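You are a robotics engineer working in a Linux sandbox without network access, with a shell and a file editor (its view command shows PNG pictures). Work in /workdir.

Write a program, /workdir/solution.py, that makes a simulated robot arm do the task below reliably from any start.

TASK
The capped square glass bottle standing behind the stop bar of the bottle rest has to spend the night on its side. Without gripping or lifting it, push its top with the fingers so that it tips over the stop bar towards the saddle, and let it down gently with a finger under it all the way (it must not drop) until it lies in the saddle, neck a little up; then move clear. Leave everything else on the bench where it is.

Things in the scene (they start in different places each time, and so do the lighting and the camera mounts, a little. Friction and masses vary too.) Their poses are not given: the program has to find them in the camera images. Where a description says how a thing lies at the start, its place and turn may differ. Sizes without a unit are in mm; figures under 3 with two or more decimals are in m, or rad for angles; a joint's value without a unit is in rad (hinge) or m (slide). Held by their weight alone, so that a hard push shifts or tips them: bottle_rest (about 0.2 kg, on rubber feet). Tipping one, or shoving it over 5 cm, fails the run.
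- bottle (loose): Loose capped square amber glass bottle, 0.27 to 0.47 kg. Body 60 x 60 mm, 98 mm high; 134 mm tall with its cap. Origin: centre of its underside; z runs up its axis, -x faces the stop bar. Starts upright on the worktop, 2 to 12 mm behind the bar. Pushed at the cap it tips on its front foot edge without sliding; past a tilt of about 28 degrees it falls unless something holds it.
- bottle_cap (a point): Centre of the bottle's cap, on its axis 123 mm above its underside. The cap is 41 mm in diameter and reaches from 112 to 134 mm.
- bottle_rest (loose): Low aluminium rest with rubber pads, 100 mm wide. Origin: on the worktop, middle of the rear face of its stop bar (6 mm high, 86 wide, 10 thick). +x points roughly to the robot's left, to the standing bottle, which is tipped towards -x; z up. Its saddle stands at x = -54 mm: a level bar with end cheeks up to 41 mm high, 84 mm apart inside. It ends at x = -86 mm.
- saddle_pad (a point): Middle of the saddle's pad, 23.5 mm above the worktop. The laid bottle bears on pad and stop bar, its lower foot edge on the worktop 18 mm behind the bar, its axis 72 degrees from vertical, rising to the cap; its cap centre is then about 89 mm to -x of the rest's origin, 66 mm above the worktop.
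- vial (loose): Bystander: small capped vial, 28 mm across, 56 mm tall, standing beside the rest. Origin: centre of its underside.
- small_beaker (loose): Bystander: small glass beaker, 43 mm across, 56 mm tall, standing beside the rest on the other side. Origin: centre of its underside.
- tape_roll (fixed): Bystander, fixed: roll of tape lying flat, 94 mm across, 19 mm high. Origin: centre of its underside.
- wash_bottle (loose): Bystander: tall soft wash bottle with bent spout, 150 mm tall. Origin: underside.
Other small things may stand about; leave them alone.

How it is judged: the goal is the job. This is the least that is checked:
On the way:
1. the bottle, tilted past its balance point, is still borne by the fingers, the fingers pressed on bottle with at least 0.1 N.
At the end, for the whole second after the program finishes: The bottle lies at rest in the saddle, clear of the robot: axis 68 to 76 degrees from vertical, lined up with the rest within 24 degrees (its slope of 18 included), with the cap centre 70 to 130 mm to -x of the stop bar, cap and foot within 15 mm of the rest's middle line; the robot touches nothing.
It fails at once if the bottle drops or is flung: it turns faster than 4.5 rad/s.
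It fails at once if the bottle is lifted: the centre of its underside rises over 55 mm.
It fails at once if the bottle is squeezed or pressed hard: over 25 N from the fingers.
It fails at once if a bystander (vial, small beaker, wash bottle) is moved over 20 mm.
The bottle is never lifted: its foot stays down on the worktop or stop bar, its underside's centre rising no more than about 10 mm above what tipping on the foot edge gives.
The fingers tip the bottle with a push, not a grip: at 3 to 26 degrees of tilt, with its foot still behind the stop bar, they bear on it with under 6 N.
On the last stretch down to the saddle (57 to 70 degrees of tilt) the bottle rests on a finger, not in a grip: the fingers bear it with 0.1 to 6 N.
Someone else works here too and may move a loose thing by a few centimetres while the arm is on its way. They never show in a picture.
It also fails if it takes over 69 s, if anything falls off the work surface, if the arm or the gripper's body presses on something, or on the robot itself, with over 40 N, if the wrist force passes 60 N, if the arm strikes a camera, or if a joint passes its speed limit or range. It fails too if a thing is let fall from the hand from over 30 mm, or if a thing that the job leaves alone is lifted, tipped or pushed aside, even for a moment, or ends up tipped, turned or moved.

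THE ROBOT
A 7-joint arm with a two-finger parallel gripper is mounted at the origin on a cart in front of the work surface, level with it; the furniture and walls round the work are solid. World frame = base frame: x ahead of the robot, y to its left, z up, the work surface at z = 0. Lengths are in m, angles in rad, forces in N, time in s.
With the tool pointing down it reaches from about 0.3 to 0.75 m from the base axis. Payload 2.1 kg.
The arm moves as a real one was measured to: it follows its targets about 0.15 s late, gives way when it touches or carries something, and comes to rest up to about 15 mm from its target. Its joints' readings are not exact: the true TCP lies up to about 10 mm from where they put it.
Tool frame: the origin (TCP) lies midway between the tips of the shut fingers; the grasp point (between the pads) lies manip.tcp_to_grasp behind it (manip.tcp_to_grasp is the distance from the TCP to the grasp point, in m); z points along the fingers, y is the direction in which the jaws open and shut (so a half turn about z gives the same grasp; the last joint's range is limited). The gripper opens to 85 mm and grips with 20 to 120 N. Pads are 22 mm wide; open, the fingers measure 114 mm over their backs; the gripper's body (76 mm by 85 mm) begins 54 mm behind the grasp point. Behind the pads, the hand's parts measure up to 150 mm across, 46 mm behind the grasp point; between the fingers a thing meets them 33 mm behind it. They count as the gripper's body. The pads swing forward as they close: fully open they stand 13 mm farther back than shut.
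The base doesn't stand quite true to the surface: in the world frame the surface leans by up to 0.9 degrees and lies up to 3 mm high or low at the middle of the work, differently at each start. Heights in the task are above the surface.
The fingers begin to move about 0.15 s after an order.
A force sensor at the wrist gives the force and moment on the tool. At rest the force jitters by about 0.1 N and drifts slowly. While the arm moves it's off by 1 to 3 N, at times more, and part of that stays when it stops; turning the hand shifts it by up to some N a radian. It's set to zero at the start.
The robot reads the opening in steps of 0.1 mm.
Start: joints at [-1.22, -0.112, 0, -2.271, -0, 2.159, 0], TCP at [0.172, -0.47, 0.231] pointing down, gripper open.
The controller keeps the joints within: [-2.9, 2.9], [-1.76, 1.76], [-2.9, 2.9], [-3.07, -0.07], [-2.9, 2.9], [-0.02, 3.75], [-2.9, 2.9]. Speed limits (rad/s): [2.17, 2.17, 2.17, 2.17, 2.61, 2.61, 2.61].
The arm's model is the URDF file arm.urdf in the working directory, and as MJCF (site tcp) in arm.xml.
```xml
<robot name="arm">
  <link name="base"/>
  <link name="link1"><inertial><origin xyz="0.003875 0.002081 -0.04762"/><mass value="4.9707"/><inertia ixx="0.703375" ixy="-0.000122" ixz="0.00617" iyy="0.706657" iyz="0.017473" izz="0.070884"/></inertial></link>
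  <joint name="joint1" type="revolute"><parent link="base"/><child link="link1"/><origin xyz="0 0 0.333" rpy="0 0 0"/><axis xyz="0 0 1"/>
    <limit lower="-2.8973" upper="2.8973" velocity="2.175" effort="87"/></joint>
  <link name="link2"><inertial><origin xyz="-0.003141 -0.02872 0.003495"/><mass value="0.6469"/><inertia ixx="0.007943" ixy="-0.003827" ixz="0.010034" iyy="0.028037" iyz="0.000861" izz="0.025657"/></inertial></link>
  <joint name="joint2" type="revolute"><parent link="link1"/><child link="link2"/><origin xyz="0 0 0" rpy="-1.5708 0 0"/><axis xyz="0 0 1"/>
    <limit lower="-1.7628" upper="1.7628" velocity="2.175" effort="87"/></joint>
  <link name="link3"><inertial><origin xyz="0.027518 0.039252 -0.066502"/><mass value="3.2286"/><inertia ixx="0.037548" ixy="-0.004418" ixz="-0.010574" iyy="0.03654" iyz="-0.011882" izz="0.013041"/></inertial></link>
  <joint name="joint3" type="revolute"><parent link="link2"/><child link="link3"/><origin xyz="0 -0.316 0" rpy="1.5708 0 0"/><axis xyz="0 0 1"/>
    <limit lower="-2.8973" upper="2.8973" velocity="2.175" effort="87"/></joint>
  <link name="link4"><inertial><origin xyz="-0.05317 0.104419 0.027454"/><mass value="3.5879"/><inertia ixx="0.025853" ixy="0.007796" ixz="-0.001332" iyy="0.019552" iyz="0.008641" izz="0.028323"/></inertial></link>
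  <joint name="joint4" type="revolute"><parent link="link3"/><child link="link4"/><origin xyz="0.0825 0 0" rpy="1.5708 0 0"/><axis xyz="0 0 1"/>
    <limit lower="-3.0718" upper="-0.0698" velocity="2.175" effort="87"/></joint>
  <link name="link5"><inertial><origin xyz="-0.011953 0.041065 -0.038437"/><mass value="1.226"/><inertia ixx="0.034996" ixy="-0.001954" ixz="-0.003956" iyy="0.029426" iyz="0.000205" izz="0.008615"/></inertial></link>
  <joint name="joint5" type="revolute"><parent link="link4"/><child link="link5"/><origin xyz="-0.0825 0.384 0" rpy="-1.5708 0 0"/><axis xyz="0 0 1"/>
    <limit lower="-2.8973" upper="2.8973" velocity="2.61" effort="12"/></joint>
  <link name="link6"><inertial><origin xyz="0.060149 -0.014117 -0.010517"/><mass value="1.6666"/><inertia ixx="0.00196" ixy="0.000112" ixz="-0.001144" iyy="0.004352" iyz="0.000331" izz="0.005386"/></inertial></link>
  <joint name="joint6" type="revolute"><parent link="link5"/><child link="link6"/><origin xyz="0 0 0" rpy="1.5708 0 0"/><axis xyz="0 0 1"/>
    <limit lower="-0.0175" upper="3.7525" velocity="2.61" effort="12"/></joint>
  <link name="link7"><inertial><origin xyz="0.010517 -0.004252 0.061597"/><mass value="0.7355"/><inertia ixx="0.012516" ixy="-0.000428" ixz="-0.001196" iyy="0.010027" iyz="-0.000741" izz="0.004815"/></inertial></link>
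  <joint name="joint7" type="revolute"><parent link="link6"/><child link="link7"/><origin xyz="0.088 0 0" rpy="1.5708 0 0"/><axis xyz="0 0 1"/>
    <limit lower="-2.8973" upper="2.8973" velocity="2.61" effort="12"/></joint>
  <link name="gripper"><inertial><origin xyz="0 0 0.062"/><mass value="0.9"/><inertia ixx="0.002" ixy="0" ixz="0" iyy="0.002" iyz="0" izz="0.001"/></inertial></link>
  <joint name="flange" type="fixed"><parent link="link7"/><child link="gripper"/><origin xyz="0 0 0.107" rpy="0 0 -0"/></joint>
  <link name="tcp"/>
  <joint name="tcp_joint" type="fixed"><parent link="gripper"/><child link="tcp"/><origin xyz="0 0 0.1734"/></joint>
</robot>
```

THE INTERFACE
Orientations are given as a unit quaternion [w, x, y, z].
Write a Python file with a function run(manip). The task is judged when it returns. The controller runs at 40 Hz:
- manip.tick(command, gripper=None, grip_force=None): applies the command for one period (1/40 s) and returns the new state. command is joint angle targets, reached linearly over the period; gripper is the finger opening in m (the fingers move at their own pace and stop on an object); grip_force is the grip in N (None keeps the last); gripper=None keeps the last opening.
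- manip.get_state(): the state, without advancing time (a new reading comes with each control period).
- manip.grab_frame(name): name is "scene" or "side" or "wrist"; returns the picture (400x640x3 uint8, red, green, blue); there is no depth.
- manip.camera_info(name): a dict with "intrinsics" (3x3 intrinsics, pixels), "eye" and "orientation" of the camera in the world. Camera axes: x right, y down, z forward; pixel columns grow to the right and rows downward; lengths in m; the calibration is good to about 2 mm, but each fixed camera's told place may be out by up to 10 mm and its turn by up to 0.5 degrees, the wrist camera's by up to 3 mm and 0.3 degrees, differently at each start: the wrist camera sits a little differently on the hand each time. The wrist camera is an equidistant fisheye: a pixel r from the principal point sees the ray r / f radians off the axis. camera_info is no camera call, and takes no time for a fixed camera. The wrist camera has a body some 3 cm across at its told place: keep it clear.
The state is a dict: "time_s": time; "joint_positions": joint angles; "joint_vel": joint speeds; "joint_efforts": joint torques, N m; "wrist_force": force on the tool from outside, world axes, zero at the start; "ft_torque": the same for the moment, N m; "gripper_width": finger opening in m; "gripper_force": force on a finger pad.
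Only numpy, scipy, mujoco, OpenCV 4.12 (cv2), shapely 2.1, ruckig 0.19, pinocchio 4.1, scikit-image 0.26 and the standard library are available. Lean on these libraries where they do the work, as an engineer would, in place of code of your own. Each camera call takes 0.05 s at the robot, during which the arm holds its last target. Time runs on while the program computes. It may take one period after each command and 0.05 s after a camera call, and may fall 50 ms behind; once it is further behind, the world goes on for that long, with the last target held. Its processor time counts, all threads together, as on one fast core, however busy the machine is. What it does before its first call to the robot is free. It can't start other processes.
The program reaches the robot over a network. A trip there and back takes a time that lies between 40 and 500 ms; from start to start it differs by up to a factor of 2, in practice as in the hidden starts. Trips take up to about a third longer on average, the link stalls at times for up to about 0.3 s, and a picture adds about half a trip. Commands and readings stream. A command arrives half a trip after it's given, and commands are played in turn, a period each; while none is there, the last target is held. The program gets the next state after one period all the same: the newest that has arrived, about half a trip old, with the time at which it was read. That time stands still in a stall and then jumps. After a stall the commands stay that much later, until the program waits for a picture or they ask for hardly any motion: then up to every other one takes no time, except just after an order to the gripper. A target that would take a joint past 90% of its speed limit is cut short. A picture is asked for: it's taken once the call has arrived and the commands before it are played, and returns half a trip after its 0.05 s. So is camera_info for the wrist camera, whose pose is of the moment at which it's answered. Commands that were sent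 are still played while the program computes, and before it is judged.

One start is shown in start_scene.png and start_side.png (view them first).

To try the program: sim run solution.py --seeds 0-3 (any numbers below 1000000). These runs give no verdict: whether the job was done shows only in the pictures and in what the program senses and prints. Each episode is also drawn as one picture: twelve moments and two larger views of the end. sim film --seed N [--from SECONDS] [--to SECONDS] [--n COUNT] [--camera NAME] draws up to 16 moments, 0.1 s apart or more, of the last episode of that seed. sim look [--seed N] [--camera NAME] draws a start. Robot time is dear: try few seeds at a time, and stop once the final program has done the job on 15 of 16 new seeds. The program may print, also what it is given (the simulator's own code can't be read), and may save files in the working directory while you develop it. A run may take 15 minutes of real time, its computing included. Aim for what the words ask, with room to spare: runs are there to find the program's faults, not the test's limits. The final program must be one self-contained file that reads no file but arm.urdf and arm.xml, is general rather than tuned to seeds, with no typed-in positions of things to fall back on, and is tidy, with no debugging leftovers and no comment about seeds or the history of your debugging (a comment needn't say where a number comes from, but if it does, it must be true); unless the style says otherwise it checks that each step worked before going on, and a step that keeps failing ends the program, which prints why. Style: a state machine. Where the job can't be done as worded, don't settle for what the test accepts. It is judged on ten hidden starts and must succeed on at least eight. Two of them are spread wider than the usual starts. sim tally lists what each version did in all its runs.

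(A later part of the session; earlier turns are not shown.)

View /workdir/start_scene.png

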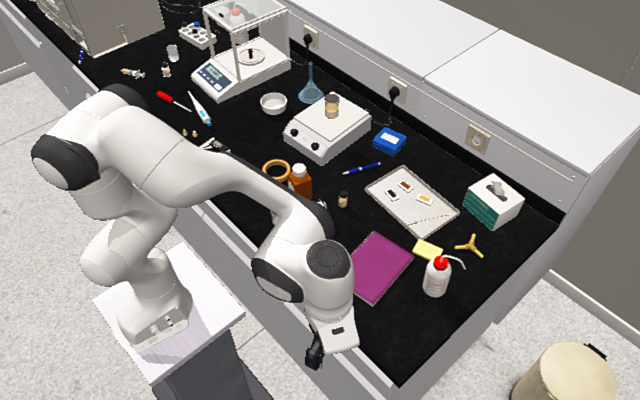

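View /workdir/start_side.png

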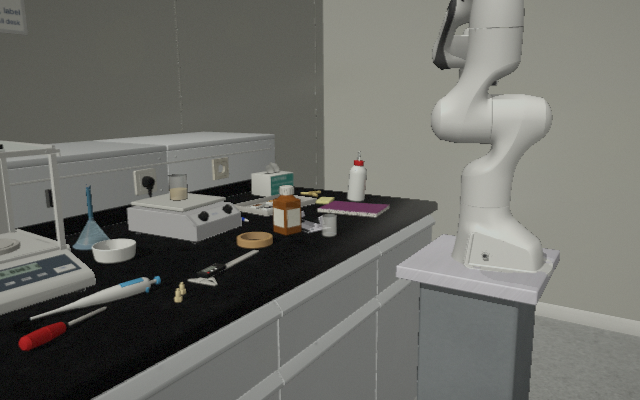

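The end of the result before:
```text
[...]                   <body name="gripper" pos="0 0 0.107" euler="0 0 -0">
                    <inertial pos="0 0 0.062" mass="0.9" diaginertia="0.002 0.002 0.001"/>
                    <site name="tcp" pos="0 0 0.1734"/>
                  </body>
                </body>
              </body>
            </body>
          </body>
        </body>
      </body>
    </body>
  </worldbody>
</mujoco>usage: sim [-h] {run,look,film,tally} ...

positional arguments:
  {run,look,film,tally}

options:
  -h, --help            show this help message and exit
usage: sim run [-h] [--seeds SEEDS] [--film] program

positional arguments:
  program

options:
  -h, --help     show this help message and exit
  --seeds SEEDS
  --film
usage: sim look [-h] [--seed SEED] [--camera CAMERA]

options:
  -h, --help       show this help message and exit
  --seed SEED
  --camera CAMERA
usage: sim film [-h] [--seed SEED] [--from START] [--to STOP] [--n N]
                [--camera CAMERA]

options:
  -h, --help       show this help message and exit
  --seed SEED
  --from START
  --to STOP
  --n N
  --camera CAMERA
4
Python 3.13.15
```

```bash
cd /workdir; for s in 0 1 2 3; do sim look --seed $s; done; sim look --seed 0 --camera wrist; ls pics
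```

```text
picture: /workdir/pics/look_1.png
picture: /workdir/pics/look_2.png
picture: /workdir/pics/look_3.png
picture: /workdir/pics/look_4.png
picture: /workdir/pics/look_5.png
look_1.png
look_2.png
look_3.png
look_4.png
look_5.png
```

View /workdir/pics/look_1.png

View /workdir/pics/look_2.png

View /workdir/pics/look_3.png

View /workdir/pics/look_5.png

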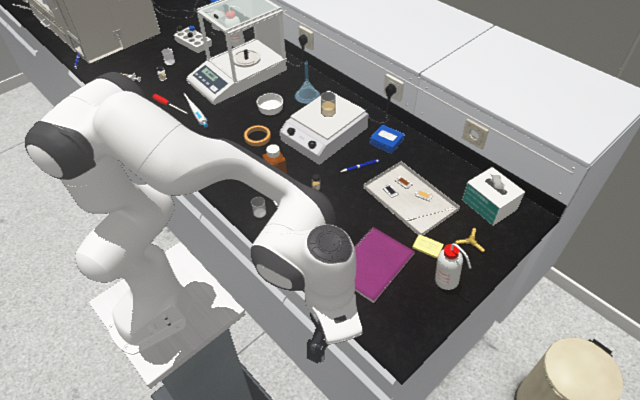

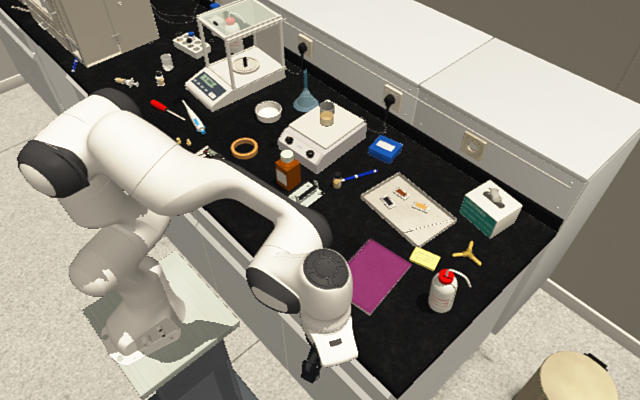

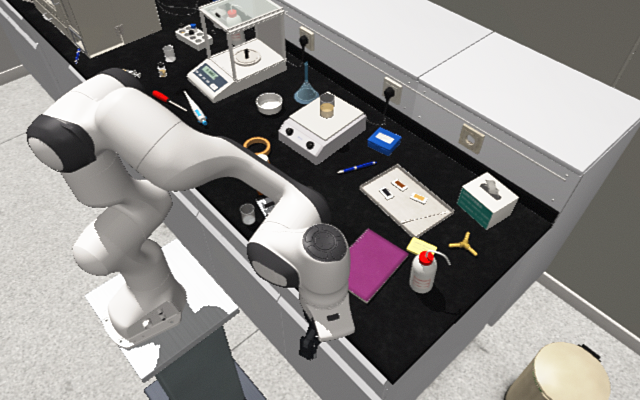

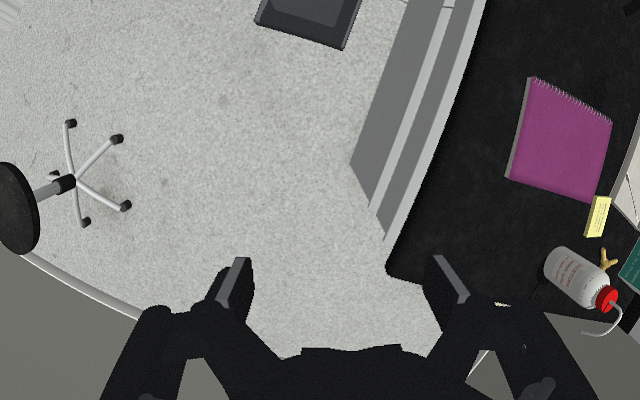

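```bash
mkdir -p /workdir/dev /workdir/data; cd /workdir; cat > dev/survey.py <<'E'
import numpy as np, mujoco, cv2, pickle, time
from scipy.spatial.transform import Rotation as Ro
M=mujoco.MjModel.from_xml_path('arm.xml'); D=mujoco.MjData(M)
def fk(q):
    D.qpos[:]=q; mujoco.mj_kinematics(M,D); return D.site_xpos[0].copy(), D.site_xmat[0].reshape(3,3).copy()
def ik(p,R,q):
    q=np.array(q,float); J=np.zeros((6,7))
    for i in range(100):
        a,B=fk(q); mujoco.mj_comPos(M,D); mujoco.mj_jacSite(M,D,J[:3],J[3:],0)
        e=np.r_[p-a,Ro.from_matrix(R@B.T).as_rotvec()]
        if np.abs(e).max()<1e-6:break
        d=J.T@np.linalg.solve(J@J.T+1e-4*np.eye(6),e); q+=d*min(1,.3/np.abs(d).max())
    return q
def run(m):
    log=[];shots=[]
    np.set_printoptions(precision=4,suppress=True)
    s=m.get_state(); print(s, m.tcp_to_grasp)
    q=np.array(s['joint_positions'])
    def shot(n):
        t=m.get_state()['time_s']
        im=m.grab_frame(n); ci=m.camera_info(n); s=m.get_state()
        shots.append((n,im,ci,s))
        if n=='wrist':
            p,R=fk(s['joint_positions']); Rc=Ro.from_quat(ci['orientation'],scalar_first=True).as_matrix()
            print(t,s['time_s'],p,R.T@(ci['eye']-p),Ro.from_matrix(R.T@Rc).as_rotvec(degrees=True))
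        return ci
    for n in ['scene','side','wrist']: print(n,shot(n))
    def go(q1,T,g=None,hold=1.2):
        nonlocal q
        n=int(T*40)
        for i in range(n+int(hold*40)):
            u=min(1,(i+1)/n); u=u**3*(10-15*u+6*u*u); c=q+(q1-q)*u
            log.append((c,m.tick(c,gripper=g)))
        q=q1
        print('err',fk(log[-1][1]['joint_positions'])[0]-fk(q)[0], log[-1][1]['joint_positions']-q)
    R0=np.diag([1.,-1,-1])
    qa=ik(np.array([.5,0,.30]),R0,[0,0,0,-2,0,2,0])
    go(qa,3);shot('wrist');shot('scene');shot('side')
    for p,b,g in [([.5,-.08,.22],0,None),([.55,0,.2],0,None),([.5,.08,.22],0,.05),([.5,-.1,.22],30,0.),([.5,-.15,.22],55,.085)]:
        go(ik(np.array(p),Ro.from_euler('x',b,degrees=True).as_matrix()@R0,q),2,g);shot('wrist');shot('side')
    pickle.dump((log,shots),open('data/survey_%d.pkl'%int(abs(shots[0][2]['eye'][0])*1e6),'wb'))
E
sim run dev/survey.py --seeds 0-1; ls data
```

```text
seed 0: ran (30.71 s)
  peaks (forces smoothed over 0.04 s; joint_speed as a share of its limit): {'wrist_N': 1.14, 'joint_speed': 0.35}
  printed:
    {'time_s': 0.0, 'joint_positions': array([-1.22  , -0.1121,  0.    , -2.2723,  0.    ,  2.159 ,  0.    ]), 'joint_vel': array([-0.002 , -0.0013, -0.0017, -0.0004,  0.0005,  0.0033,  0.0004]), 'joint_efforts': array([ -0.083 , -26.0896,  -0.2118,  22.7843,   0.5823,   2.5516,
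             0.0469]), 'wrist_force': array([0., 0., 0.]), 'ft_torque': array([-0.0035, -0.0023, -0.0053]), 'gripper_force': 0.0, 'gripper_width': 0.085344} 0.0187
    scene {'intrinsics': array([[493.2616,   0.    , 316.21  ],
           [  0.    , 493.2616, 204.4002],
           [  0.    ,   0.    ,   1.    ]]), 'eye': array([-0.1395, -0.802 ,  1.1977]), 'orientation': array([-0.3316,  0.8684, -0.3502,  0.1153])}
    side {'intrinsics': array([[494.0533,   0.    , 316.2727],
           [  0.    , 494.0533, 191.6567],
           [  0.    ,   0.    ,   1.    ]]), 'eye': array([-0.2963,  1.1514,  0.3861]), 'orientation': array([ 0.1849, -0.212 ,  0.7441, -0.6059])}
    0.7167 1.4833 [ 0.1716 -0.4689  0.2309] [-0.0782  0.0072 -0.1428] [-13.9799  14.0696 -89.2421]
    wrist {'intrinsics': array([[309.7069,   0.    , 321.123 ],
           [  0.    , 309.7069, 197.3386],
           [  0.    ,   0.    ,   1.    ]]), 'eye': array([ 0.138 , -0.3981,  0.3737]), 'orientation': array([0.1523, 0.9727, 0.1727, 0.0275])}
    err [ 0.0047 -0.0001 -0.0055] [-0.0203  0.0111  0.0206 -0.0043  0.      0.0238  0.0164]
    5.6833 6.4167 [ 0.5047 -0.0001  0.2945] [-0.0782  0.0072 -0.1428] [-13.98    14.0697 -89.2421]
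    err [-0.0041  0.0046  0.001 ] [ 0.0032 -0.0003  0.0015  0.0074  0.0089 -0.0286  0.0166]
    10.5167 11.225 [ 0.4958 -0.0754  0.221 ] [-0.0782  0.0072 -0.1428] [-13.9799  14.0697 -89.242 ]
    err [-0.0073 -0.0021  0.0002] [-0.0045 -0.0105  0.0008 -0.0094 -0.0007 -0.0162 -0.015 ]
    14.8417 15.575 [ 0.5427 -0.0021  0.2002] [-0.0782  0.0072 -0.1428] [-13.9799  14.0697 -89.2423]
    err [ 0.0057 -0.0021 -0.0043] [-0.0048  0.0219  0.001   0.0141 -0.0063  0.0059 -0.0132]
    19.2167 19.925 [0.5057 0.0779 0.2157] [-0.0782  0.0072 -0.1428] [-13.98    14.0697 -89.2421]
    err [-0.0018 -0.0019 -0.003 ] [ 0.0055 -0.0159  0.0041 -0.0226 -0.0225  0.0338  0.0227]
    23.5583 24.425 [ 0.4982 -0.1019  0.217 ] [-0.0782  0.0072 -0.1428] [-13.9797  14.0695 -89.2424]
    err [-0.0016  0.0003 -0.0044] [ 0.0066 -0.0207  0.0066 -0.0253 -0.0207  0.0394  0.0155]
    28.0833 28.8417 [ 0.4984 -0.1497  0.2156] [-0.0782  0.0072 -0.1428] [-13.9797  14.0693 -89.242 ]
seed 1: ran (28.79 s)
  peaks (forces smoothed over 0.04 s; joint_speed as a share of its limit): {'wrist_N': 0.91, 'joint_speed': 0.35}
  printed:
    {'time_s': 0.0, 'joint_positions': array([-1.22  , -0.1121,  0.    , -2.2723,  0.    ,  2.159 , -0.    ]), 'joint_vel': array([-0.0017,  0.0001,  0.0022,  0.0021,  0.0015,  0.0018,  0.0004]), 'joint_efforts': array([  0.3147, -26.1957,   0.2239,  22.7505,   0.5877,   2.5431,
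             0.0451]), 'wrist_force': array([0., 0., 0.]), 'ft_torque': array([ 0.0053, -0.0121,  0.0036]), 'gripper_force': 0.0, 'gripper_width': 0.085344} 0.0187
    scene {'intrinsics': array([[493.2616,   0.    , 316.21  ],
           [  0.    , 493.2616, 204.4002],
           [  0.    ,   0.    ,   1.    ]]), 'eye': array([-0.107 , -0.7715,  1.2079]), 'orientation': array([-0.3267,  0.8729, -0.3416,  0.1209])}
    side {'intrinsics': array([[494.0533,   0.    , 316.2727],
           [  0.    , 494.0533, 191.6567],
           [  0.    ,   0.    ,   1.    ]]), 'eye': array([-0.2738,  1.1595,  0.4053]), 'orientation': array([ 0.1692, -0.214 ,  0.7489, -0.6039])}
    0.625 1.1833 [ 0.1716 -0.469   0.2309] [-0.0782  0.0072 -0.1428] [-13.9797  14.0697 -89.2421]
    wrist {'intrinsics': array([[309.7069,   0.    , 321.123 ],
           [  0.    , 309.7069, 197.3386],
           [  0.    ,   0.    ,   1.    ]]), 'eye': array([ 0.138 , -0.3981,  0.3737]), 'orientation': array([0.1523, 0.9727, 0.1727, 0.0275])}
    err [ 0.0047 -0.0001 -0.0055] [-0.0203  0.011   0.0206 -0.0043  0.      0.0238  0.0163]
    5.3833 5.9667 [ 0.5047 -0.0001  0.2945] [-0.0782  0.0072 -0.1428] [-13.9799  14.0697 -89.2422]
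    err [-0.0042  0.0046  0.001 ] [ 0.0032 -0.0003  0.0015  0.0074  0.0089 -0.0286  0.0166]
    9.85 10.4417 [ 0.4958 -0.0754  0.221 ] [-0.0782  0.0072 -0.1428] [-13.9799  14.0696 -89.2421]
    err [-0.0074 -0.0021  0.0002] [-0.0045 -0.0105  0.0008 -0.0094 -0.0007 -0.0163 -0.015 ]
    14.0 14.5667 [ 0.5426 -0.0021  0.2002] [-0.0782  0.0072 -0.1428] [-13.9799  14.0697 -89.2419]
    err [ 0.0056 -0.0021 -0.0043] [-0.0048  0.0218  0.001   0.0141 -0.0063  0.0058 -0.0132]
    18.1 18.7333 [0.5056 0.0779 0.2157] [-0.0782  0.0072 -0.1428] [-13.9798  14.0698 -89.2419]
    err [-0.0017 -0.0018 -0.0031] [ 0.0048 -0.0156  0.0051 -0.0224 -0.0226  0.034   0.0229]
    22.2833 22.875 [ 0.4983 -0.1018  0.2169] [-0.0782  0.0072 -0.1428] [-13.9797  14.0696 -89.2421]
    err [-0.0015  0.0003 -0.0044] [ 0.0065 -0.0204  0.0066 -0.0251 -0.0205  0.0392  0.0155]
    26.4333 27.05 [ 0.4985 -0.1497  0.2156] [-0.0782  0.0072 -0.1428] [-13.9795  14.0696 -89.2421]
seed 0 drawn, picture: /workdir/pics/film_2_0.png
seed 1 drawn, picture: /workdir/pics/film_2_1.png
2 run
survey_106964.pkl
survey_139507.pkl
```

```bash
cd /workdir; cat > dev/view.py <<'E'
import pickle,sys,cv2,numpy as np
for k,f in enumerate(['data/survey_139507.pkl','data/survey_106964.pkl']):
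    log,sh=pickle.load(open(f,'rb'))
    w=[s[1] for s in sh if s[0]=='wrist'][1:]
    cv2.imwrite(f'pics/w{k}.png',np.vstack([np.hstack(w[i:i+2]) for i in (0,2,4)])[...,::-1])
    w=[s[1] for s in sh if s[0]!='wrist'][2:]
    cv2.imwrite(f'pics/s{k}.png',np.vstack([np.hstack([w[i] for i in j]) for j in ((0,2),(5,6))])[...,::-1])
E
python dev/view.py; python -c "import matplotlib"
```

View /workdir/pics/w0.png

View /workdir/pics/w1.png

View /workdir/pics/s1.png

```text
Traceback (most recent call last):
  File "<string>", line 1, in <module>
    import matplotlib
ModuleNotFoundError: No module named 'matplotlib'
```

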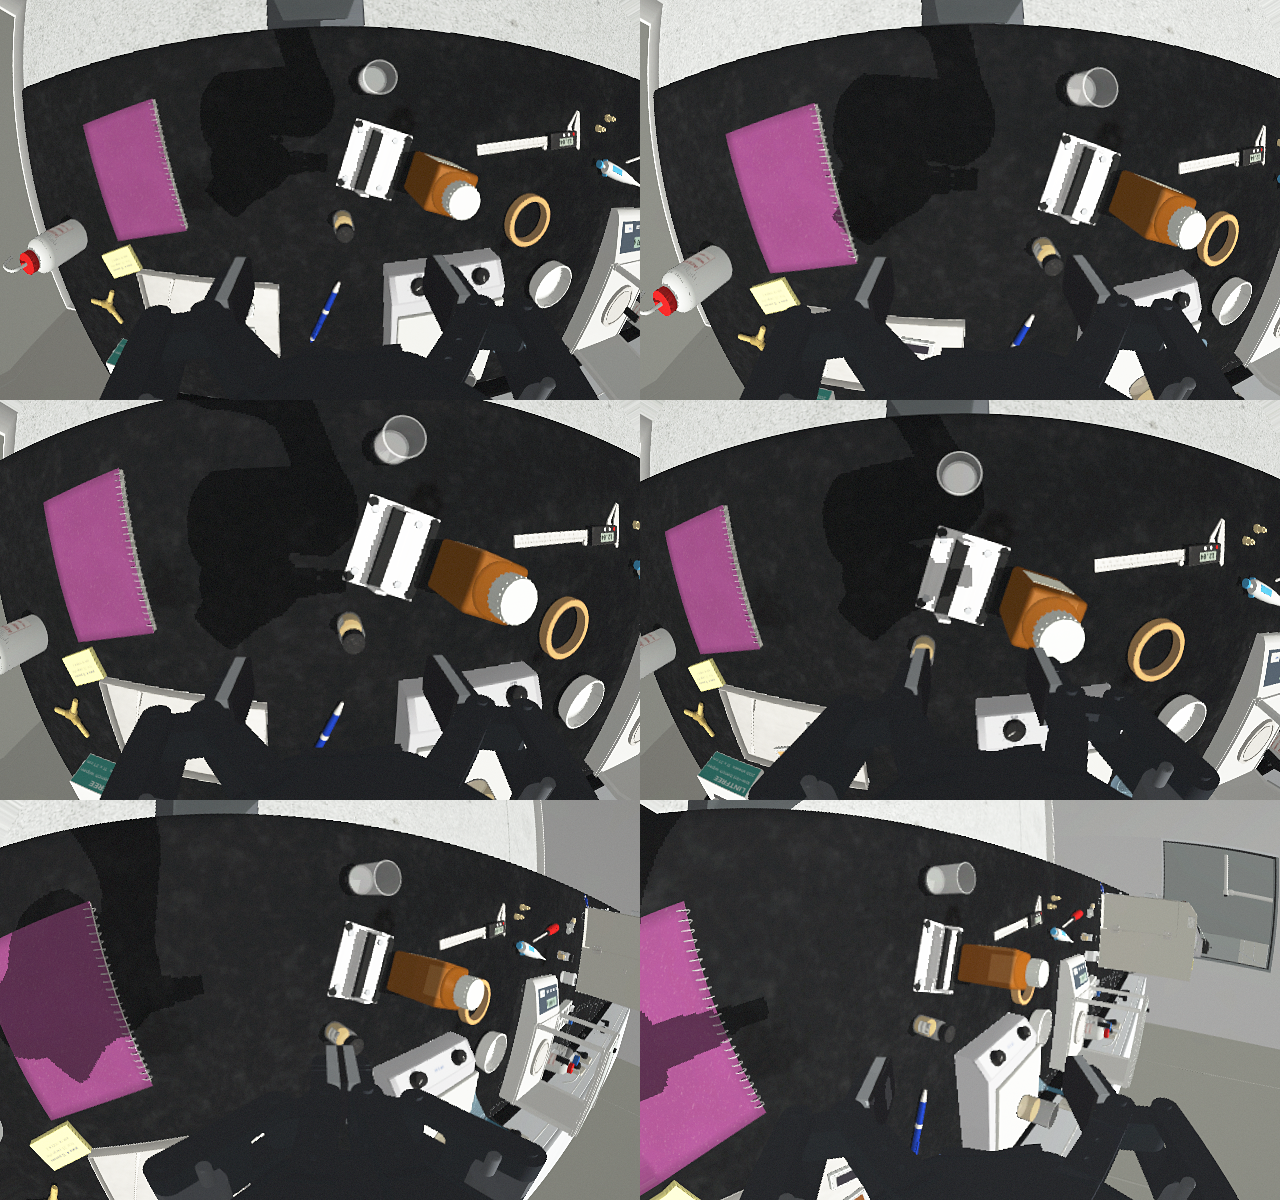

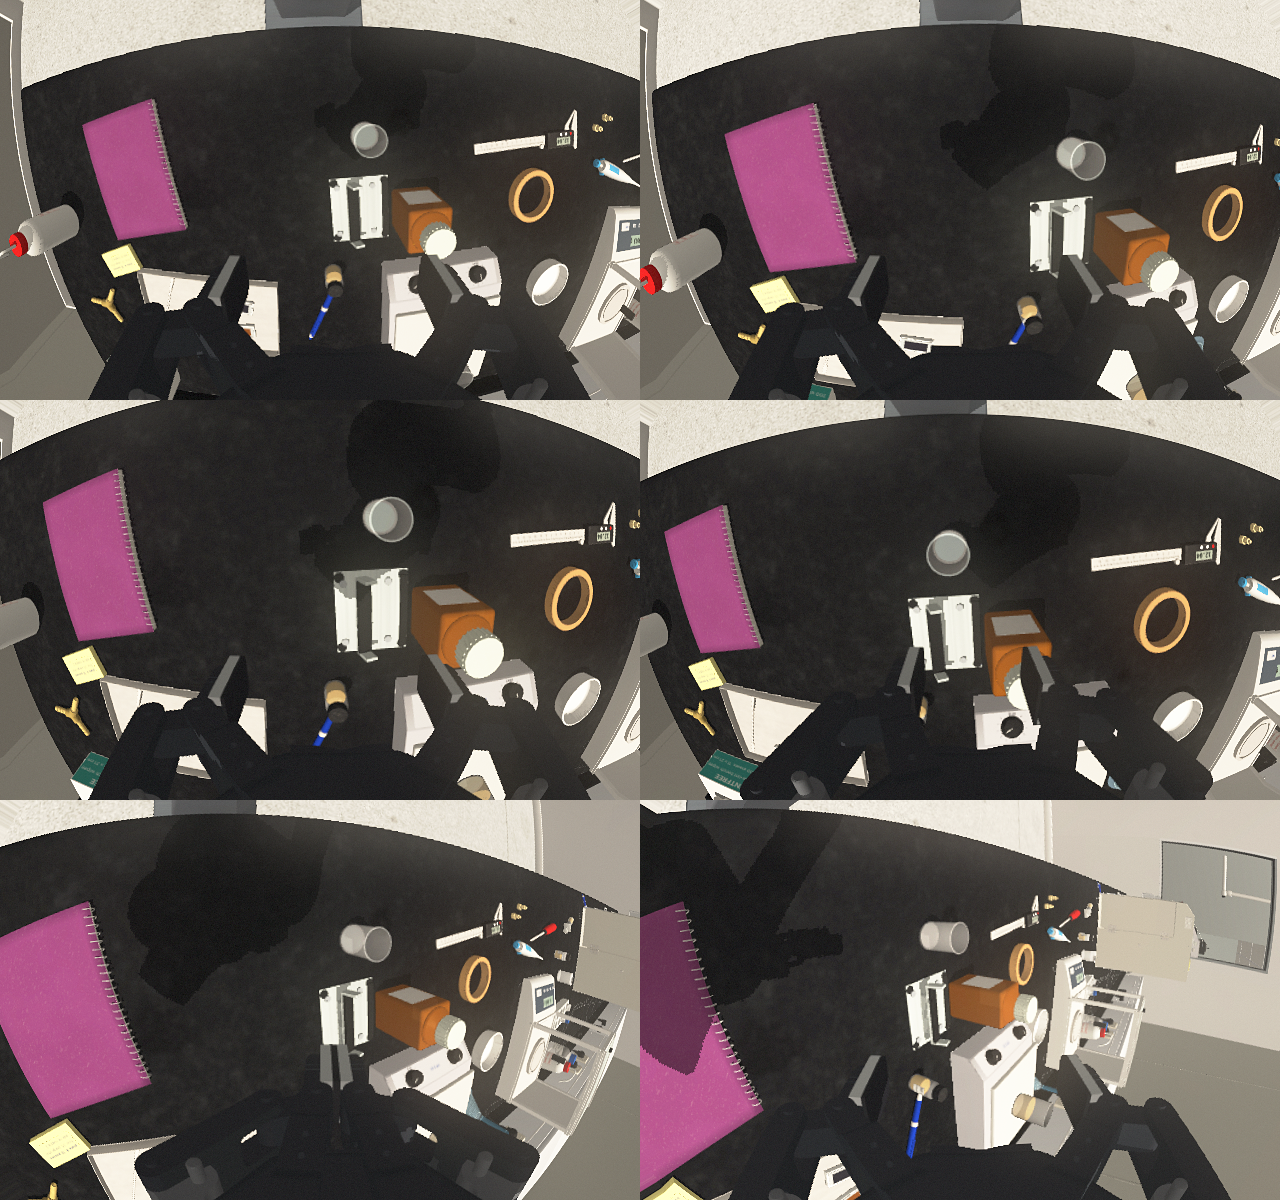

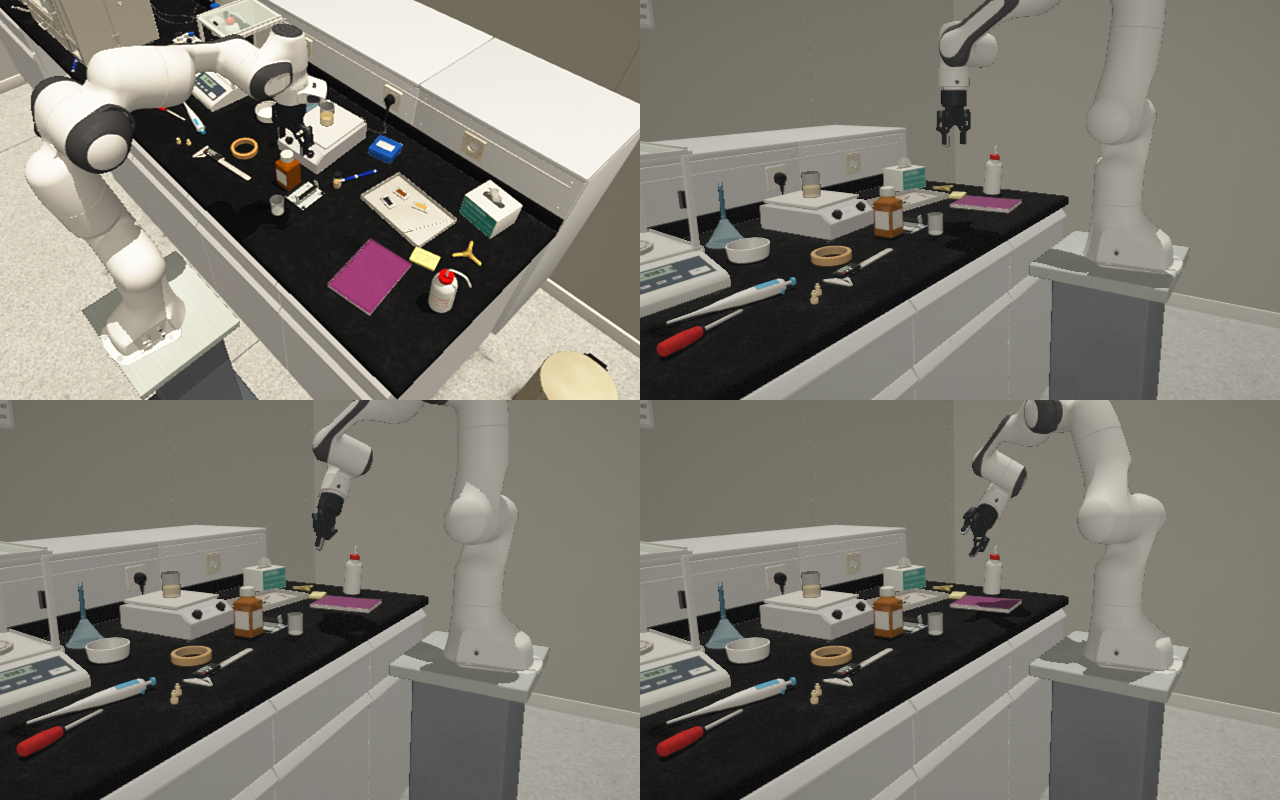

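```bash
cd /workdir; cat > dev/geo.py <<'E'
import numpy as np,cv2,pickle,sys
sys.path.insert(0,'dev')
from survey import fk,ik
from scipy.spatial.transform import Rotation as Ro
np.set_printoptions(precision=4,suppress=True,linewidth=170)
def proj(ci,P):
    R=Ro.from_quat(ci['orientation'],scalar_first=True).as_matrix(); K=ci['intrinsics']
    c=(P-ci['eye'])@R; r=np.hypot(c[...,0],c[...,1]); a=np.arctan2(r,c[...,2])
    return K[:2,2]+K[0,0]*(a/r)[...,None]*c[...,:2]
def ortho(im,ci,c,z,half=.13,res=.0005):
    g=np.arange(-half,half,res); X,Y=np.meshgrid(c[0]+g,c[1]+g,indexing='ij')
    uv=proj(ci,np.dstack([X,Y,0*X+z])).astype(np.float32)
    return cv2.remap(im,uv,None,cv2.INTER_CUBIC)
E
cat > dev/v2.py <<'E'
from geo import *
rows=[]
for f,c in [('data/survey_139507.pkl',(.49,.07)),('data/survey_106964.pkl',(.53,.07))]:
    log,sh=pickle.load(open(f,'rb'))
    w=[s for s in sh if s[0]=='wrist'][1:]
    rows.append(np.hstack([ortho(w[i][1],w[i][2],c,.005) for i in (0,2,3)]))
cv2.imwrite('pics/o.png',np.vstack(rows)[...,::-1])
c=np.array([l[0] for l in log]);q=np.array([l[1]['joint_positions'] for l in log]);t=np.array([l[1]['time_s'] for l in log]);e=np.array([l[1]['joint_efforts'] for l in log])
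for i in range(0,700,6): print(i,round(t[i],3),c[i]-c[max(i-1,0)],c[i]-q[i])
print(q[160:168])
E
python dev/v2.py
```

View /workdir/pics/o.png

```text
0 1.208 [0. 0. 0. 0. 0. 0. 0.] [ 0.  0. -0. -0. -0.  0.  0.]
6 1.358 [ 0.0008 -0.     -0.      0.0001 -0.     -0.0001  0.    ] [ 0.0022 -0.0001 -0.      0.0002  0.     -0.0003 -0.    ]
12 1.467 [ 0.0027 -0.0001 -0.      0.0003 -0.     -0.0004  0.    ] [ 0.0131 -0.0006 -0.      0.0013 -0.     -0.0019 -0.    ]
18 1.667 [ 0.0052 -0.0003 -0.      0.0005 -0.     -0.0008  0.    ] [ 0.0377 -0.0019 -0.0001  0.0039  0.     -0.0054 -0.    ]
24 1.808 [ 0.0081 -0.0004 -0.      0.0008 -0.     -0.0012  0.    ] [ 0.0771 -0.0039 -0.0019  0.0079  0.     -0.0114  0.    ]
30 1.958 [ 0.011  -0.0005 -0.      0.0011 -0.     -0.0016  0.    ] [ 0.1218 -0.0068 -0.0051  0.0135 -0.     -0.0199 -0.    ]
36 2.108 [ 0.0137 -0.0007 -0.      0.0013 -0.     -0.002   0.    ] [ 0.167  -0.0105 -0.009   0.0206 -0.     -0.0308  0.    ]
42 2.258 [ 0.016  -0.0008 -0.      0.0015 -0.     -0.0023  0.    ] [ 0.2101 -0.015  -0.013   0.0258 -0.     -0.0438 -0.    ]
48 2.408 [ 0.0177 -0.0009 -0.      0.0017 -0.     -0.0026  0.    ] [ 0.2477 -0.02   -0.0171  0.0286 -0.     -0.058  -0.0015]
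54 2.558 [ 0.0187 -0.0009 -0.      0.0018 -0.     -0.0027  0.    ] [ 0.2768 -0.0251 -0.0212  0.0294 -0.     -0.0652 -0.0056]
60 2.7 [ 0.0191 -0.0009 -0.      0.0018 -0.     -0.0028  0.    ] [ 0.3014 -0.0281 -0.0246  0.0298 -0.     -0.0686 -0.0096]
66 2.85 [ 0.0186 -0.0009 -0.      0.0018 -0.     -0.0027  0.    ] [ 0.3096 -0.0285 -0.0273  0.0297 -0.     -0.069  -0.0132]
72 3.008 [ 0.0174 -0.0009 -0.      0.0017 -0.     -0.0025  0.    ] [ 0.2996 -0.0277 -0.0292  0.0285 -0.     -0.0672 -0.0159]
78 3.142 [ 0.0156 -0.0008 -0.      0.0015 -0.     -0.0023  0.    ] [ 0.2969 -0.0275 -0.03    0.0282 -0.     -0.0666 -0.0172]
84 3.3 [ 0.0132 -0.0007 -0.      0.0013 -0.     -0.0019  0.    ] [ 0.265  -0.0257 -0.0306  0.0251 -0.     -0.0617 -0.0176]
90 3.467 [ 0.0105 -0.0005 -0.      0.001  -0.     -0.0015  0.    ] [ 0.2199 -0.0229 -0.0306  0.0211 -0.     -0.0547 -0.0176]
96 3.608 [ 0.0076 -0.0004 -0.      0.0007 -0.     -0.0011  0.    ] [ 0.1858 -0.0206 -0.0306  0.0183 -0.     -0.0494 -0.0176]
102 3.742 [ 0.0047 -0.0002 -0.      0.0005 -0.     -0.0007  0.    ] [ 0.1515 -0.0182 -0.0306  0.0155 -0.     -0.044  -0.0176]
108 3.9 [ 0.0023 -0.0001 -0.      0.0002 -0.     -0.0003  0.    ] [ 0.1055 -0.0152 -0.0306  0.0116 -0.     -0.0369 -0.0176]
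114 4.058 [ 0.0006 -0.     -0.      0.0001 -0.     -0.0001  0.    ] [ 0.0668 -0.0129 -0.0305  0.0082 -0.     -0.0308 -0.0176]
120 4.217 [0. 0. 0. 0. 0. 0. 0.] [ 0.0386 -0.0114 -0.028   0.0058 -0.     -0.0265 -0.0176]
126 4.35 [0. 0. 0. 0. 0. 0. 0.] [ 0.0257 -0.011  -0.025   0.0047 -0.     -0.0246 -0.0176]
132 4.508 [0. 0. 0. 0. 0. 0. 0.] [ 0.0208 -0.011  -0.0221  0.0043 -0.     -0.0239 -0.0175]
138 4.658 [0. 0. 0. 0. 0. 0. 0.] [ 0.0206 -0.011  -0.0207  0.0043 -0.     -0.0238 -0.0165]
144 4.8 [0. 0. 0. 0. 0. 0. 0.] [ 0.0205 -0.011  -0.0206  0.0043 -0.     -0.0238 -0.0163]
150 4.958 [0. 0. 0. 0. 0. 0. 0.] [ 0.0203 -0.011  -0.0206  0.0043 -0.     -0.0238 -0.0163]
156 5.1 [0. 0. 0. 0. 0. 0. 0.] [ 0.0203 -0.011  -0.0206  0.0043 -0.     -0.0238 -0.0163]
162 5.258 [0. 0. 0. 0. 0. 0. 0.] [ 0.0203 -0.011  -0.0206  0.0043 -0.     -0.0238 -0.0163]
168 6.708 [-0.  0. -0. -0. -0.  0. -0.] [ 0.0203 -0.011  -0.0206  0.0043 -0.     -0.0238 -0.0163]
174 6.858 [-0.0001  0.0002 -0.0002 -0.0002 -0.      0.0004 -0.0003] [ 0.0199 -0.0105 -0.0211  0.0036 -0.0001 -0.0226 -0.0172]
180 6.975 [-0.0004  0.0006 -0.0006 -0.0007 -0.0001  0.0013 -0.001 ] [ 0.0181 -0.0079 -0.0236  0.0006 -0.0003 -0.017  -0.0214]
186 7.158 [-0.0008  0.0011 -0.0011 -0.0013 -0.0001  0.0024 -0.0018] [ 0.0143 -0.0026 -0.0286 -0.0057 -0.0008 -0.0053 -0.03  ]
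192 7.308 [-0.0011  0.0016 -0.0015 -0.0019 -0.0002  0.0034 -0.0026] [ 0.0084  0.0056 -0.0342 -0.0156 -0.0016  0.0128 -0.0413]
198 7.442 [-0.0014  0.0019 -0.0019 -0.0023 -0.0002  0.0042 -0.0032] [ 0.0006  0.0164 -0.0389 -0.0269 -0.0026  0.0364 -0.0535]
204 7.583 [-0.0015  0.0021 -0.0021 -0.0025 -0.0002  0.0047 -0.0035] [-0.0083  0.0283 -0.0405 -0.0337 -0.0038  0.0636 -0.0639]
210 7.758 [-0.0015  0.0021 -0.0021 -0.0026 -0.0002  0.0047 -0.0035] [-0.0176  0.0327 -0.0351 -0.0384 -0.0051  0.0887 -0.0676]
216 7.892 [-0.0014  0.002  -0.0019 -0.0024 -0.0002  0.0043 -0.0032] [-0.0236  0.0325 -0.0329 -0.0432 -0.0063  0.0976 -0.0713]
222 8.058 [-0.0012  0.0016 -0.0016 -0.002  -0.0002  0.0036 -0.0027] [-0.0235  0.0279 -0.03   -0.0433 -0.0073  0.095  -0.0681]
228 8.2 [-0.0008  0.0012 -0.0012 -0.0014 -0.0001  0.0026 -0.0019] [-0.0207  0.0243 -0.0261 -0.0393 -0.0081  0.0879 -0.0616]
234 8.325 [-0.0005  0.0007 -0.0007 -0.0008 -0.0001  0.0015 -0.0011] [-0.0169  0.0195 -0.0213 -0.0335 -0.0086  0.0776 -0.0531]
240 8.5 [-0.0002  0.0003 -0.0002 -0.0003 -0.      0.0006 -0.0004] [-0.0105  0.0103 -0.0126 -0.0227 -0.0088  0.0573 -0.0375]
246 8.642 [-0.  0. -0. -0. -0.  0. -0.] [-0.0065  0.0046 -0.0068 -0.0152 -0.0089  0.0434 -0.0272]
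252 8.792 [0. 0. 0. 0. 0. 0. 0.] [-0.0039  0.0011 -0.0029 -0.0099 -0.0089  0.0336 -0.0199]
258 8.958 [0. 0. 0. 0. 0. 0. 0.] [-0.0032  0.0003 -0.0015 -0.0075 -0.0089  0.0293 -0.017 ]
264 9.1 [0. 0. 0. 0. 0. 0. 0.] [-0.0032  0.0003 -0.0015 -0.0074 -0.0089  0.0287 -0.0167]
270 9.258 [0. 0. 0. 0. 0. 0. 0.] [-0.0032  0.0003 -0.0015 -0.0074 -0.0089  0.0286 -0.0166]
276 9.408 [0. 0. 0. 0. 0. 0. 0.] [-0.0032  0.0003 -0.0015 -0.0074 -0.0089  0.0286 -0.0166]
282 9.558 [0. 0. 0. 0. 0. 0. 0.] [-0.0032  0.0003 -0.0015 -0.0074 -0.0089  0.0286 -0.0166]
288 9.692 [0. 0. 0. 0. 0. 0. 0.] [-0.0032  0.0003 -0.0015 -0.0074 -0.0089  0.0286 -0.0166]
294 9.842 [0. 0. 0. 0. 0. 0. 0.] [-0.0032  0.0003 -0.0014 -0.0074 -0.0089  0.0286 -0.0166]
300 10.917 [0.0001 0.0002 0.0001 0.0001 0.     0.     0.0002] [-0.003   0.0006 -0.0013 -0.0071 -0.0089  0.0286 -0.0163]
306 11.067 [0.0004 0.0007 0.0004 0.0006 0.     0.0001 0.0007] [-0.0016  0.0034  0.0003 -0.0047 -0.0087  0.029  -0.0134]
312 11.217 [0.0007 0.0015 0.0008 0.0013 0.0001 0.0002 0.0015] [ 0.0019  0.0105  0.0042  0.0013 -0.0082  0.03   -0.0063]
318 11.367 [0.0011 0.0023 0.0013 0.0019 0.0001 0.0003 0.0023] [ 0.0078  0.0222  0.0107  0.0113 -0.0075  0.0312  0.0057]
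324 11.525 [0.0015 0.0029 0.0016 0.0025 0.0002 0.0004 0.003 ] [ 0.0158  0.0366  0.0189  0.025  -0.0064  0.0303  0.022 ]
330 11.667 [0.0017 0.0034 0.0019 0.0029 0.0002 0.0005 0.0034] [ 0.0243  0.0513  0.0228  0.0413 -0.0052  0.0264  0.0416]
336 11.833 [0.0017 0.0035 0.0019 0.003  0.0002 0.0005 0.0036] [ 0.0281  0.0618  0.0246  0.0532 -0.0039  0.0226  0.0607]
342 11.967 [0.0017 0.0033 0.0018 0.0028 0.0002 0.0005 0.0034] [ 0.0305  0.0687  0.027   0.0592 -0.0026  0.0219  0.0694]
348 12.125 [0.0014 0.0029 0.0016 0.0024 0.0002 0.0004 0.0029] [ 0.0283  0.0659  0.0249  0.0576 -0.0014  0.0204  0.0668]
354 12.275 [0.0011 0.0022 0.0012 0.0018 0.0001 0.0003 0.0022] [ 0.0248  0.0589  0.0214  0.0523 -0.0004  0.019   0.0602]
360 12.425 [0.0007 0.0014 0.0008 0.0012 0.0001 0.0002 0.0014] [0.02   0.0485 0.0163 0.0436 0.0002 0.0179 0.0502]
366 12.575 [0.0003 0.0006 0.0003 0.0005 0.     0.0001 0.0006] [0.0144 0.0363 0.0103 0.0331 0.0006 0.0169 0.0384]
372 12.725 [0.     0.0001 0.0001 0.0001 0.     0.     0.0001] [0.0092 0.0244 0.0047 0.0226 0.0007 0.0164 0.0271]
378 12.883 [0. 0. 0. 0. 0. 0. 0.] [0.0058 0.0154 0.0009 0.0145 0.0007 0.0163 0.0192]
384 13.017 [0. 0. 0. 0. 0. 0. 0.] [ 0.0046  0.0116 -0.0006  0.0108  0.0007  0.0163  0.016 ]
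390 13.158 [0. 0. 0. 0. 0. 0. 0.] [ 0.0045  0.0105 -0.0008  0.0096  0.0007  0.0163  0.0152]
396 13.325 [0. 0. 0. 0. 0. 0. 0.] [ 0.0045  0.0105 -0.0008  0.0094  0.0007  0.0163  0.015 ]
402 13.475 [0. 0. 0. 0. 0. 0. 0.] [ 0.0045  0.0105 -0.0008  0.0094  0.0007  0.0163  0.015 ]
408 13.633 [0. 0. 0. 0. 0. 0. 0.] [ 0.0045  0.0105 -0.0008  0.0094  0.0007  0.0163  0.015 ]
414 13.775 [0. 0. 0. 0. 0. 0. 0.] [ 0.0045  0.0105 -0.0008  0.0094  0.0007  0.0163  0.015 ]
420 13.933 [0. 0. 0. 0. 0. 0. 0.] [ 0.0045  0.0105 -0.0008  0.0094  0.0007  0.0163  0.015 ]
426 15.0 [ 0.     -0.0001  0.     -0.      0.     -0.      0.0001] [ 0.0046  0.0104 -0.0008  0.0094  0.0007  0.0163  0.0151]
432 15.15 [ 0.0003 -0.0005  0.0002 -0.0004  0.     -0.0001  0.0005] [0.0055 0.0087 0.0001 0.0079 0.0008 0.0161 0.0168]
438 15.308 [ 0.0007 -0.0012  0.0006 -0.001   0.     -0.0002  0.0013] [0.0087 0.0032 0.0027 0.0032 0.001  0.0152 0.0225]
444 15.458 [ 0.0012 -0.002   0.001  -0.0017  0.0001 -0.0003  0.0021] [ 0.0144 -0.007   0.0075 -0.0055  0.0013  0.0137  0.0327]
450 15.608 [ 0.0016 -0.0027  0.0013 -0.0023  0.0001 -0.0004  0.0028] [ 0.0213 -0.0217  0.0128 -0.0181  0.0019  0.0115  0.0448]
456 15.758 [ 0.0019 -0.0033  0.0016 -0.0028  0.0001 -0.0005  0.0034] [ 0.0271 -0.0401  0.0174 -0.0337  0.0026  0.0088  0.0555]
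462 15.9 [ 0.002  -0.0035  0.0017 -0.003   0.0001 -0.0005  0.0036] [ 0.0325 -0.0606  0.0222 -0.0512  0.0034  0.0058  0.066 ]
468 16.058 [ 0.0019 -0.0034  0.0017 -0.0029  0.0001 -0.0005  0.0035] [ 0.0351 -0.0789  0.024  -0.0677  0.0042  0.0027  0.0707]
474 16.2 [ 0.0017 -0.003   0.0015 -0.0026  0.0001 -0.0004  0.0031] [ 0.0351 -0.0853  0.0239 -0.0737  0.0049 -0.0002  0.0712]
480 16.35 [ 0.0014 -0.0024  0.0012 -0.002   0.0001 -0.0004  0.0025] [ 0.032  -0.0798  0.0213 -0.0687  0.0055 -0.0025  0.0658]
486 16.5 [ 0.0009 -0.0016  0.0008 -0.0014  0.0001 -0.0002  0.0017] [ 0.0269 -0.0689  0.0171 -0.0585  0.0059 -0.0043  0.0566]
492 16.658 [ 0.0005 -0.0008  0.0004 -0.0007  0.     -0.0001  0.0009] [ 0.02   -0.055   0.0113 -0.0454  0.0062 -0.0053  0.0435]
498 16.817 [ 0.0001 -0.0002  0.0001 -0.0002  0.     -0.      0.0002] [ 0.013  -0.0413  0.0055 -0.0325  0.0063 -0.0057  0.0303]
504 16.958 [0. 0. 0. 0. 0. 0. 0.] [ 0.0081 -0.0309  0.0015 -0.023   0.0063 -0.0058  0.0208]
510 17.108 [0. 0. 0. 0. 0. 0. 0.] [ 0.0054 -0.0243 -0.0006 -0.0168  0.0063 -0.0058  0.0152]
516 17.25 [0. 0. 0. 0. 0. 0. 0.] [ 0.0048 -0.022  -0.001  -0.0144  0.0063 -0.0058  0.0135]
522 17.417 [0. 0. 0. 0. 0. 0. 0.] [ 0.0048 -0.0218 -0.001  -0.0141  0.0063 -0.0058  0.0133]
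528 17.558 [0. 0. 0. 0. 0. 0. 0.] [ 0.0048 -0.0218 -0.001  -0.0141  0.0063 -0.0058  0.0132]
534 17.7 [0. 0. 0. 0. 0. 0. 0.] [ 0.0048 -0.0218 -0.001  -0.0141  0.0063 -0.0058  0.0132]
540 17.858 [0. 0. 0. 0. 0. 0. 0.] [ 0.0048 -0.0218 -0.001  -0.0141  0.0063 -0.0058  0.0132]
546 18.0 [0. 0. 0. 0. 0. 0. 0.] [ 0.0048 -0.0218 -0.001  -0.0141  0.0063 -0.0058  0.0132]
552 19.125 [-0.  0. -0.  0.  0. -0. -0.] [ 0.0048 -0.0218 -0.001  -0.0141  0.0063 -0.0058  0.0132]
558 19.267 [-0.0004  0.0004 -0.0008  0.0004  0.0011 -0.0006 -0.0017] [ 0.0036 -0.0208 -0.0032 -0.013   0.0094 -0.0075  0.0083]
564 19.417 [-0.0014  0.0011 -0.0024  0.0012  0.0034 -0.0019 -0.0054] [-0.0022 -0.0162 -0.0134 -0.0082  0.0236 -0.0156 -0.0143]
570 19.542 [-0.0025  0.002  -0.0044  0.0021  0.0062 -0.0035 -0.0098] [-0.0146 -0.0064 -0.035   0.002   0.0537 -0.0327 -0.062 ]
576 19.708 [-0.0036  0.0029 -0.0063  0.003   0.0088 -0.005  -0.014 ] [-0.0336  0.0088 -0.0653  0.0181  0.1001 -0.059  -0.1359]
582 19.85 [-0.0045  0.0036 -0.0078  0.0037  0.0109 -0.0062 -0.0173] [-0.054   0.0286 -0.0922  0.0387  0.1506 -0.0871 -0.2218]
588 20.008 [-0.0049  0.0039 -0.0086  0.0041  0.012  -0.0068 -0.0191] [-0.0656  0.0514 -0.1131  0.0624  0.1877 -0.1119 -0.2797]
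594 20.167 [-0.005   0.004  -0.0087  0.0041  0.0121 -0.0069 -0.0193] [-0.0718  0.0724 -0.1262  0.0846  0.2095 -0.1308 -0.3121]
600 20.325 [-0.0046  0.0036 -0.008   0.0038  0.0111 -0.0063 -0.0177] [-0.0703  0.0785 -0.1261  0.0915  0.2129 -0.1374 -0.3139]
606 20.467 [-0.0038  0.003  -0.0066  0.0031  0.0092 -0.0052 -0.0146] [-0.0662  0.0752 -0.1207  0.0891  0.2063 -0.1362 -0.3017]
612 20.625 [-0.0027  0.0022 -0.0048  0.0022  0.0066 -0.0038 -0.0106] [-0.0541  0.064  -0.1002  0.0778  0.1767 -0.1206 -0.2546]
618 20.767 [-0.0016  0.0013 -0.0028  0.0013  0.0038 -0.0022 -0.0061] [-0.0416  0.0533 -0.0779  0.0656  0.1435 -0.102  -0.203 ]
624 20.925 [-0.0006  0.0005 -0.001   0.0005  0.0014 -0.0008 -0.0022] [-0.0253  0.0394 -0.0482  0.0497  0.0982 -0.0764 -0.1337]
630 21.067 [-0.      0.     -0.      0.      0.0001 -0.     -0.0001] [-0.0132  0.0282 -0.0253  0.0371  0.0619 -0.056  -0.0791]
636 21.217 [0. 0. 0. 0. 0. 0. 0.] [-0.0061  0.0201 -0.0102  0.0279  0.0362 -0.0418 -0.0414]
642 21.367 [0. 0. 0. 0. 0. 0. 0.] [-0.0048  0.0164 -0.0052  0.0237  0.0252 -0.036  -0.0265]
648 21.508 [0. 0. 0. 0. 0. 0. 0.] [-0.0048  0.0156 -0.0051  0.0226  0.0229 -0.0344 -0.0237]
654 21.667 [0. 0. 0. 0. 0. 0. 0.] [-0.0048  0.0156 -0.0051  0.0224  0.0227 -0.034  -0.0231]
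660 21.825 [0. 0. 0. 0. 0. 0. 0.] [-0.0048  0.0156 -0.0051  0.0224  0.0226 -0.034  -0.0229]
666 21.967 [0. 0. 0. 0. 0. 0. 0.] [-0.0048  0.0156 -0.0051  0.0224  0.0226 -0.034  -0.0229]
672 22.083 [0. 0. 0. 0. 0. 0. 0.] [-0.0048  0.0156 -0.0051  0.0224  0.0226 -0.034  -0.0229]
678 22.267 [0. 0. 0. 0. 0. 0. 0.] [-0.0048  0.0156 -0.0051  0.0224  0.0226 -0.034  -0.0229]
684 23.35 [-0.0002  0.0004 -0.0001  0.0003  0.0003 -0.0005 -0.0003] [-0.0052  0.0163 -0.0053  0.0231  0.0233 -0.035  -0.0234]
690 23.5 [-0.001   0.0016 -0.0004  0.0015  0.0014 -0.0023 -0.0013] [-0.009   0.0227 -0.0067  0.0289  0.0287 -0.0439 -0.0284]
696 23.65 [-0.002   0.0034 -0.0008  0.0031  0.0029 -0.0048 -0.0027] [-0.0185  0.0386 -0.0104  0.0435  0.0422 -0.0662 -0.0408]
[[-0.0203 -0.1614  0.0206 -2.1592  0.      2.0063  0.0163]
 [-0.0203 -0.1614  0.0206 -2.1592  0.      2.0063  0.0163]
 [-0.0203 -0.1614  0.0206 -2.1592 -0.      2.0063  0.0163]
 [-0.0203 -0.1614  0.0206 -2.1592  0.      2.0063  0.0163]
 [-0.0203 -0.1614  0.0206 -2.1592  0.      2.0063  0.0163]
 [-0.0203 -0.1614  0.0206 -2.1592  0.      2.0063  0.0163]
 [-0.0203 -0.1614  0.0206 -2.1592 -0.      2.0063  0.0163]
 [-0.0203 -0.1614  0.0206 -2.1592 -0.      2.0063  0.0163]]
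```

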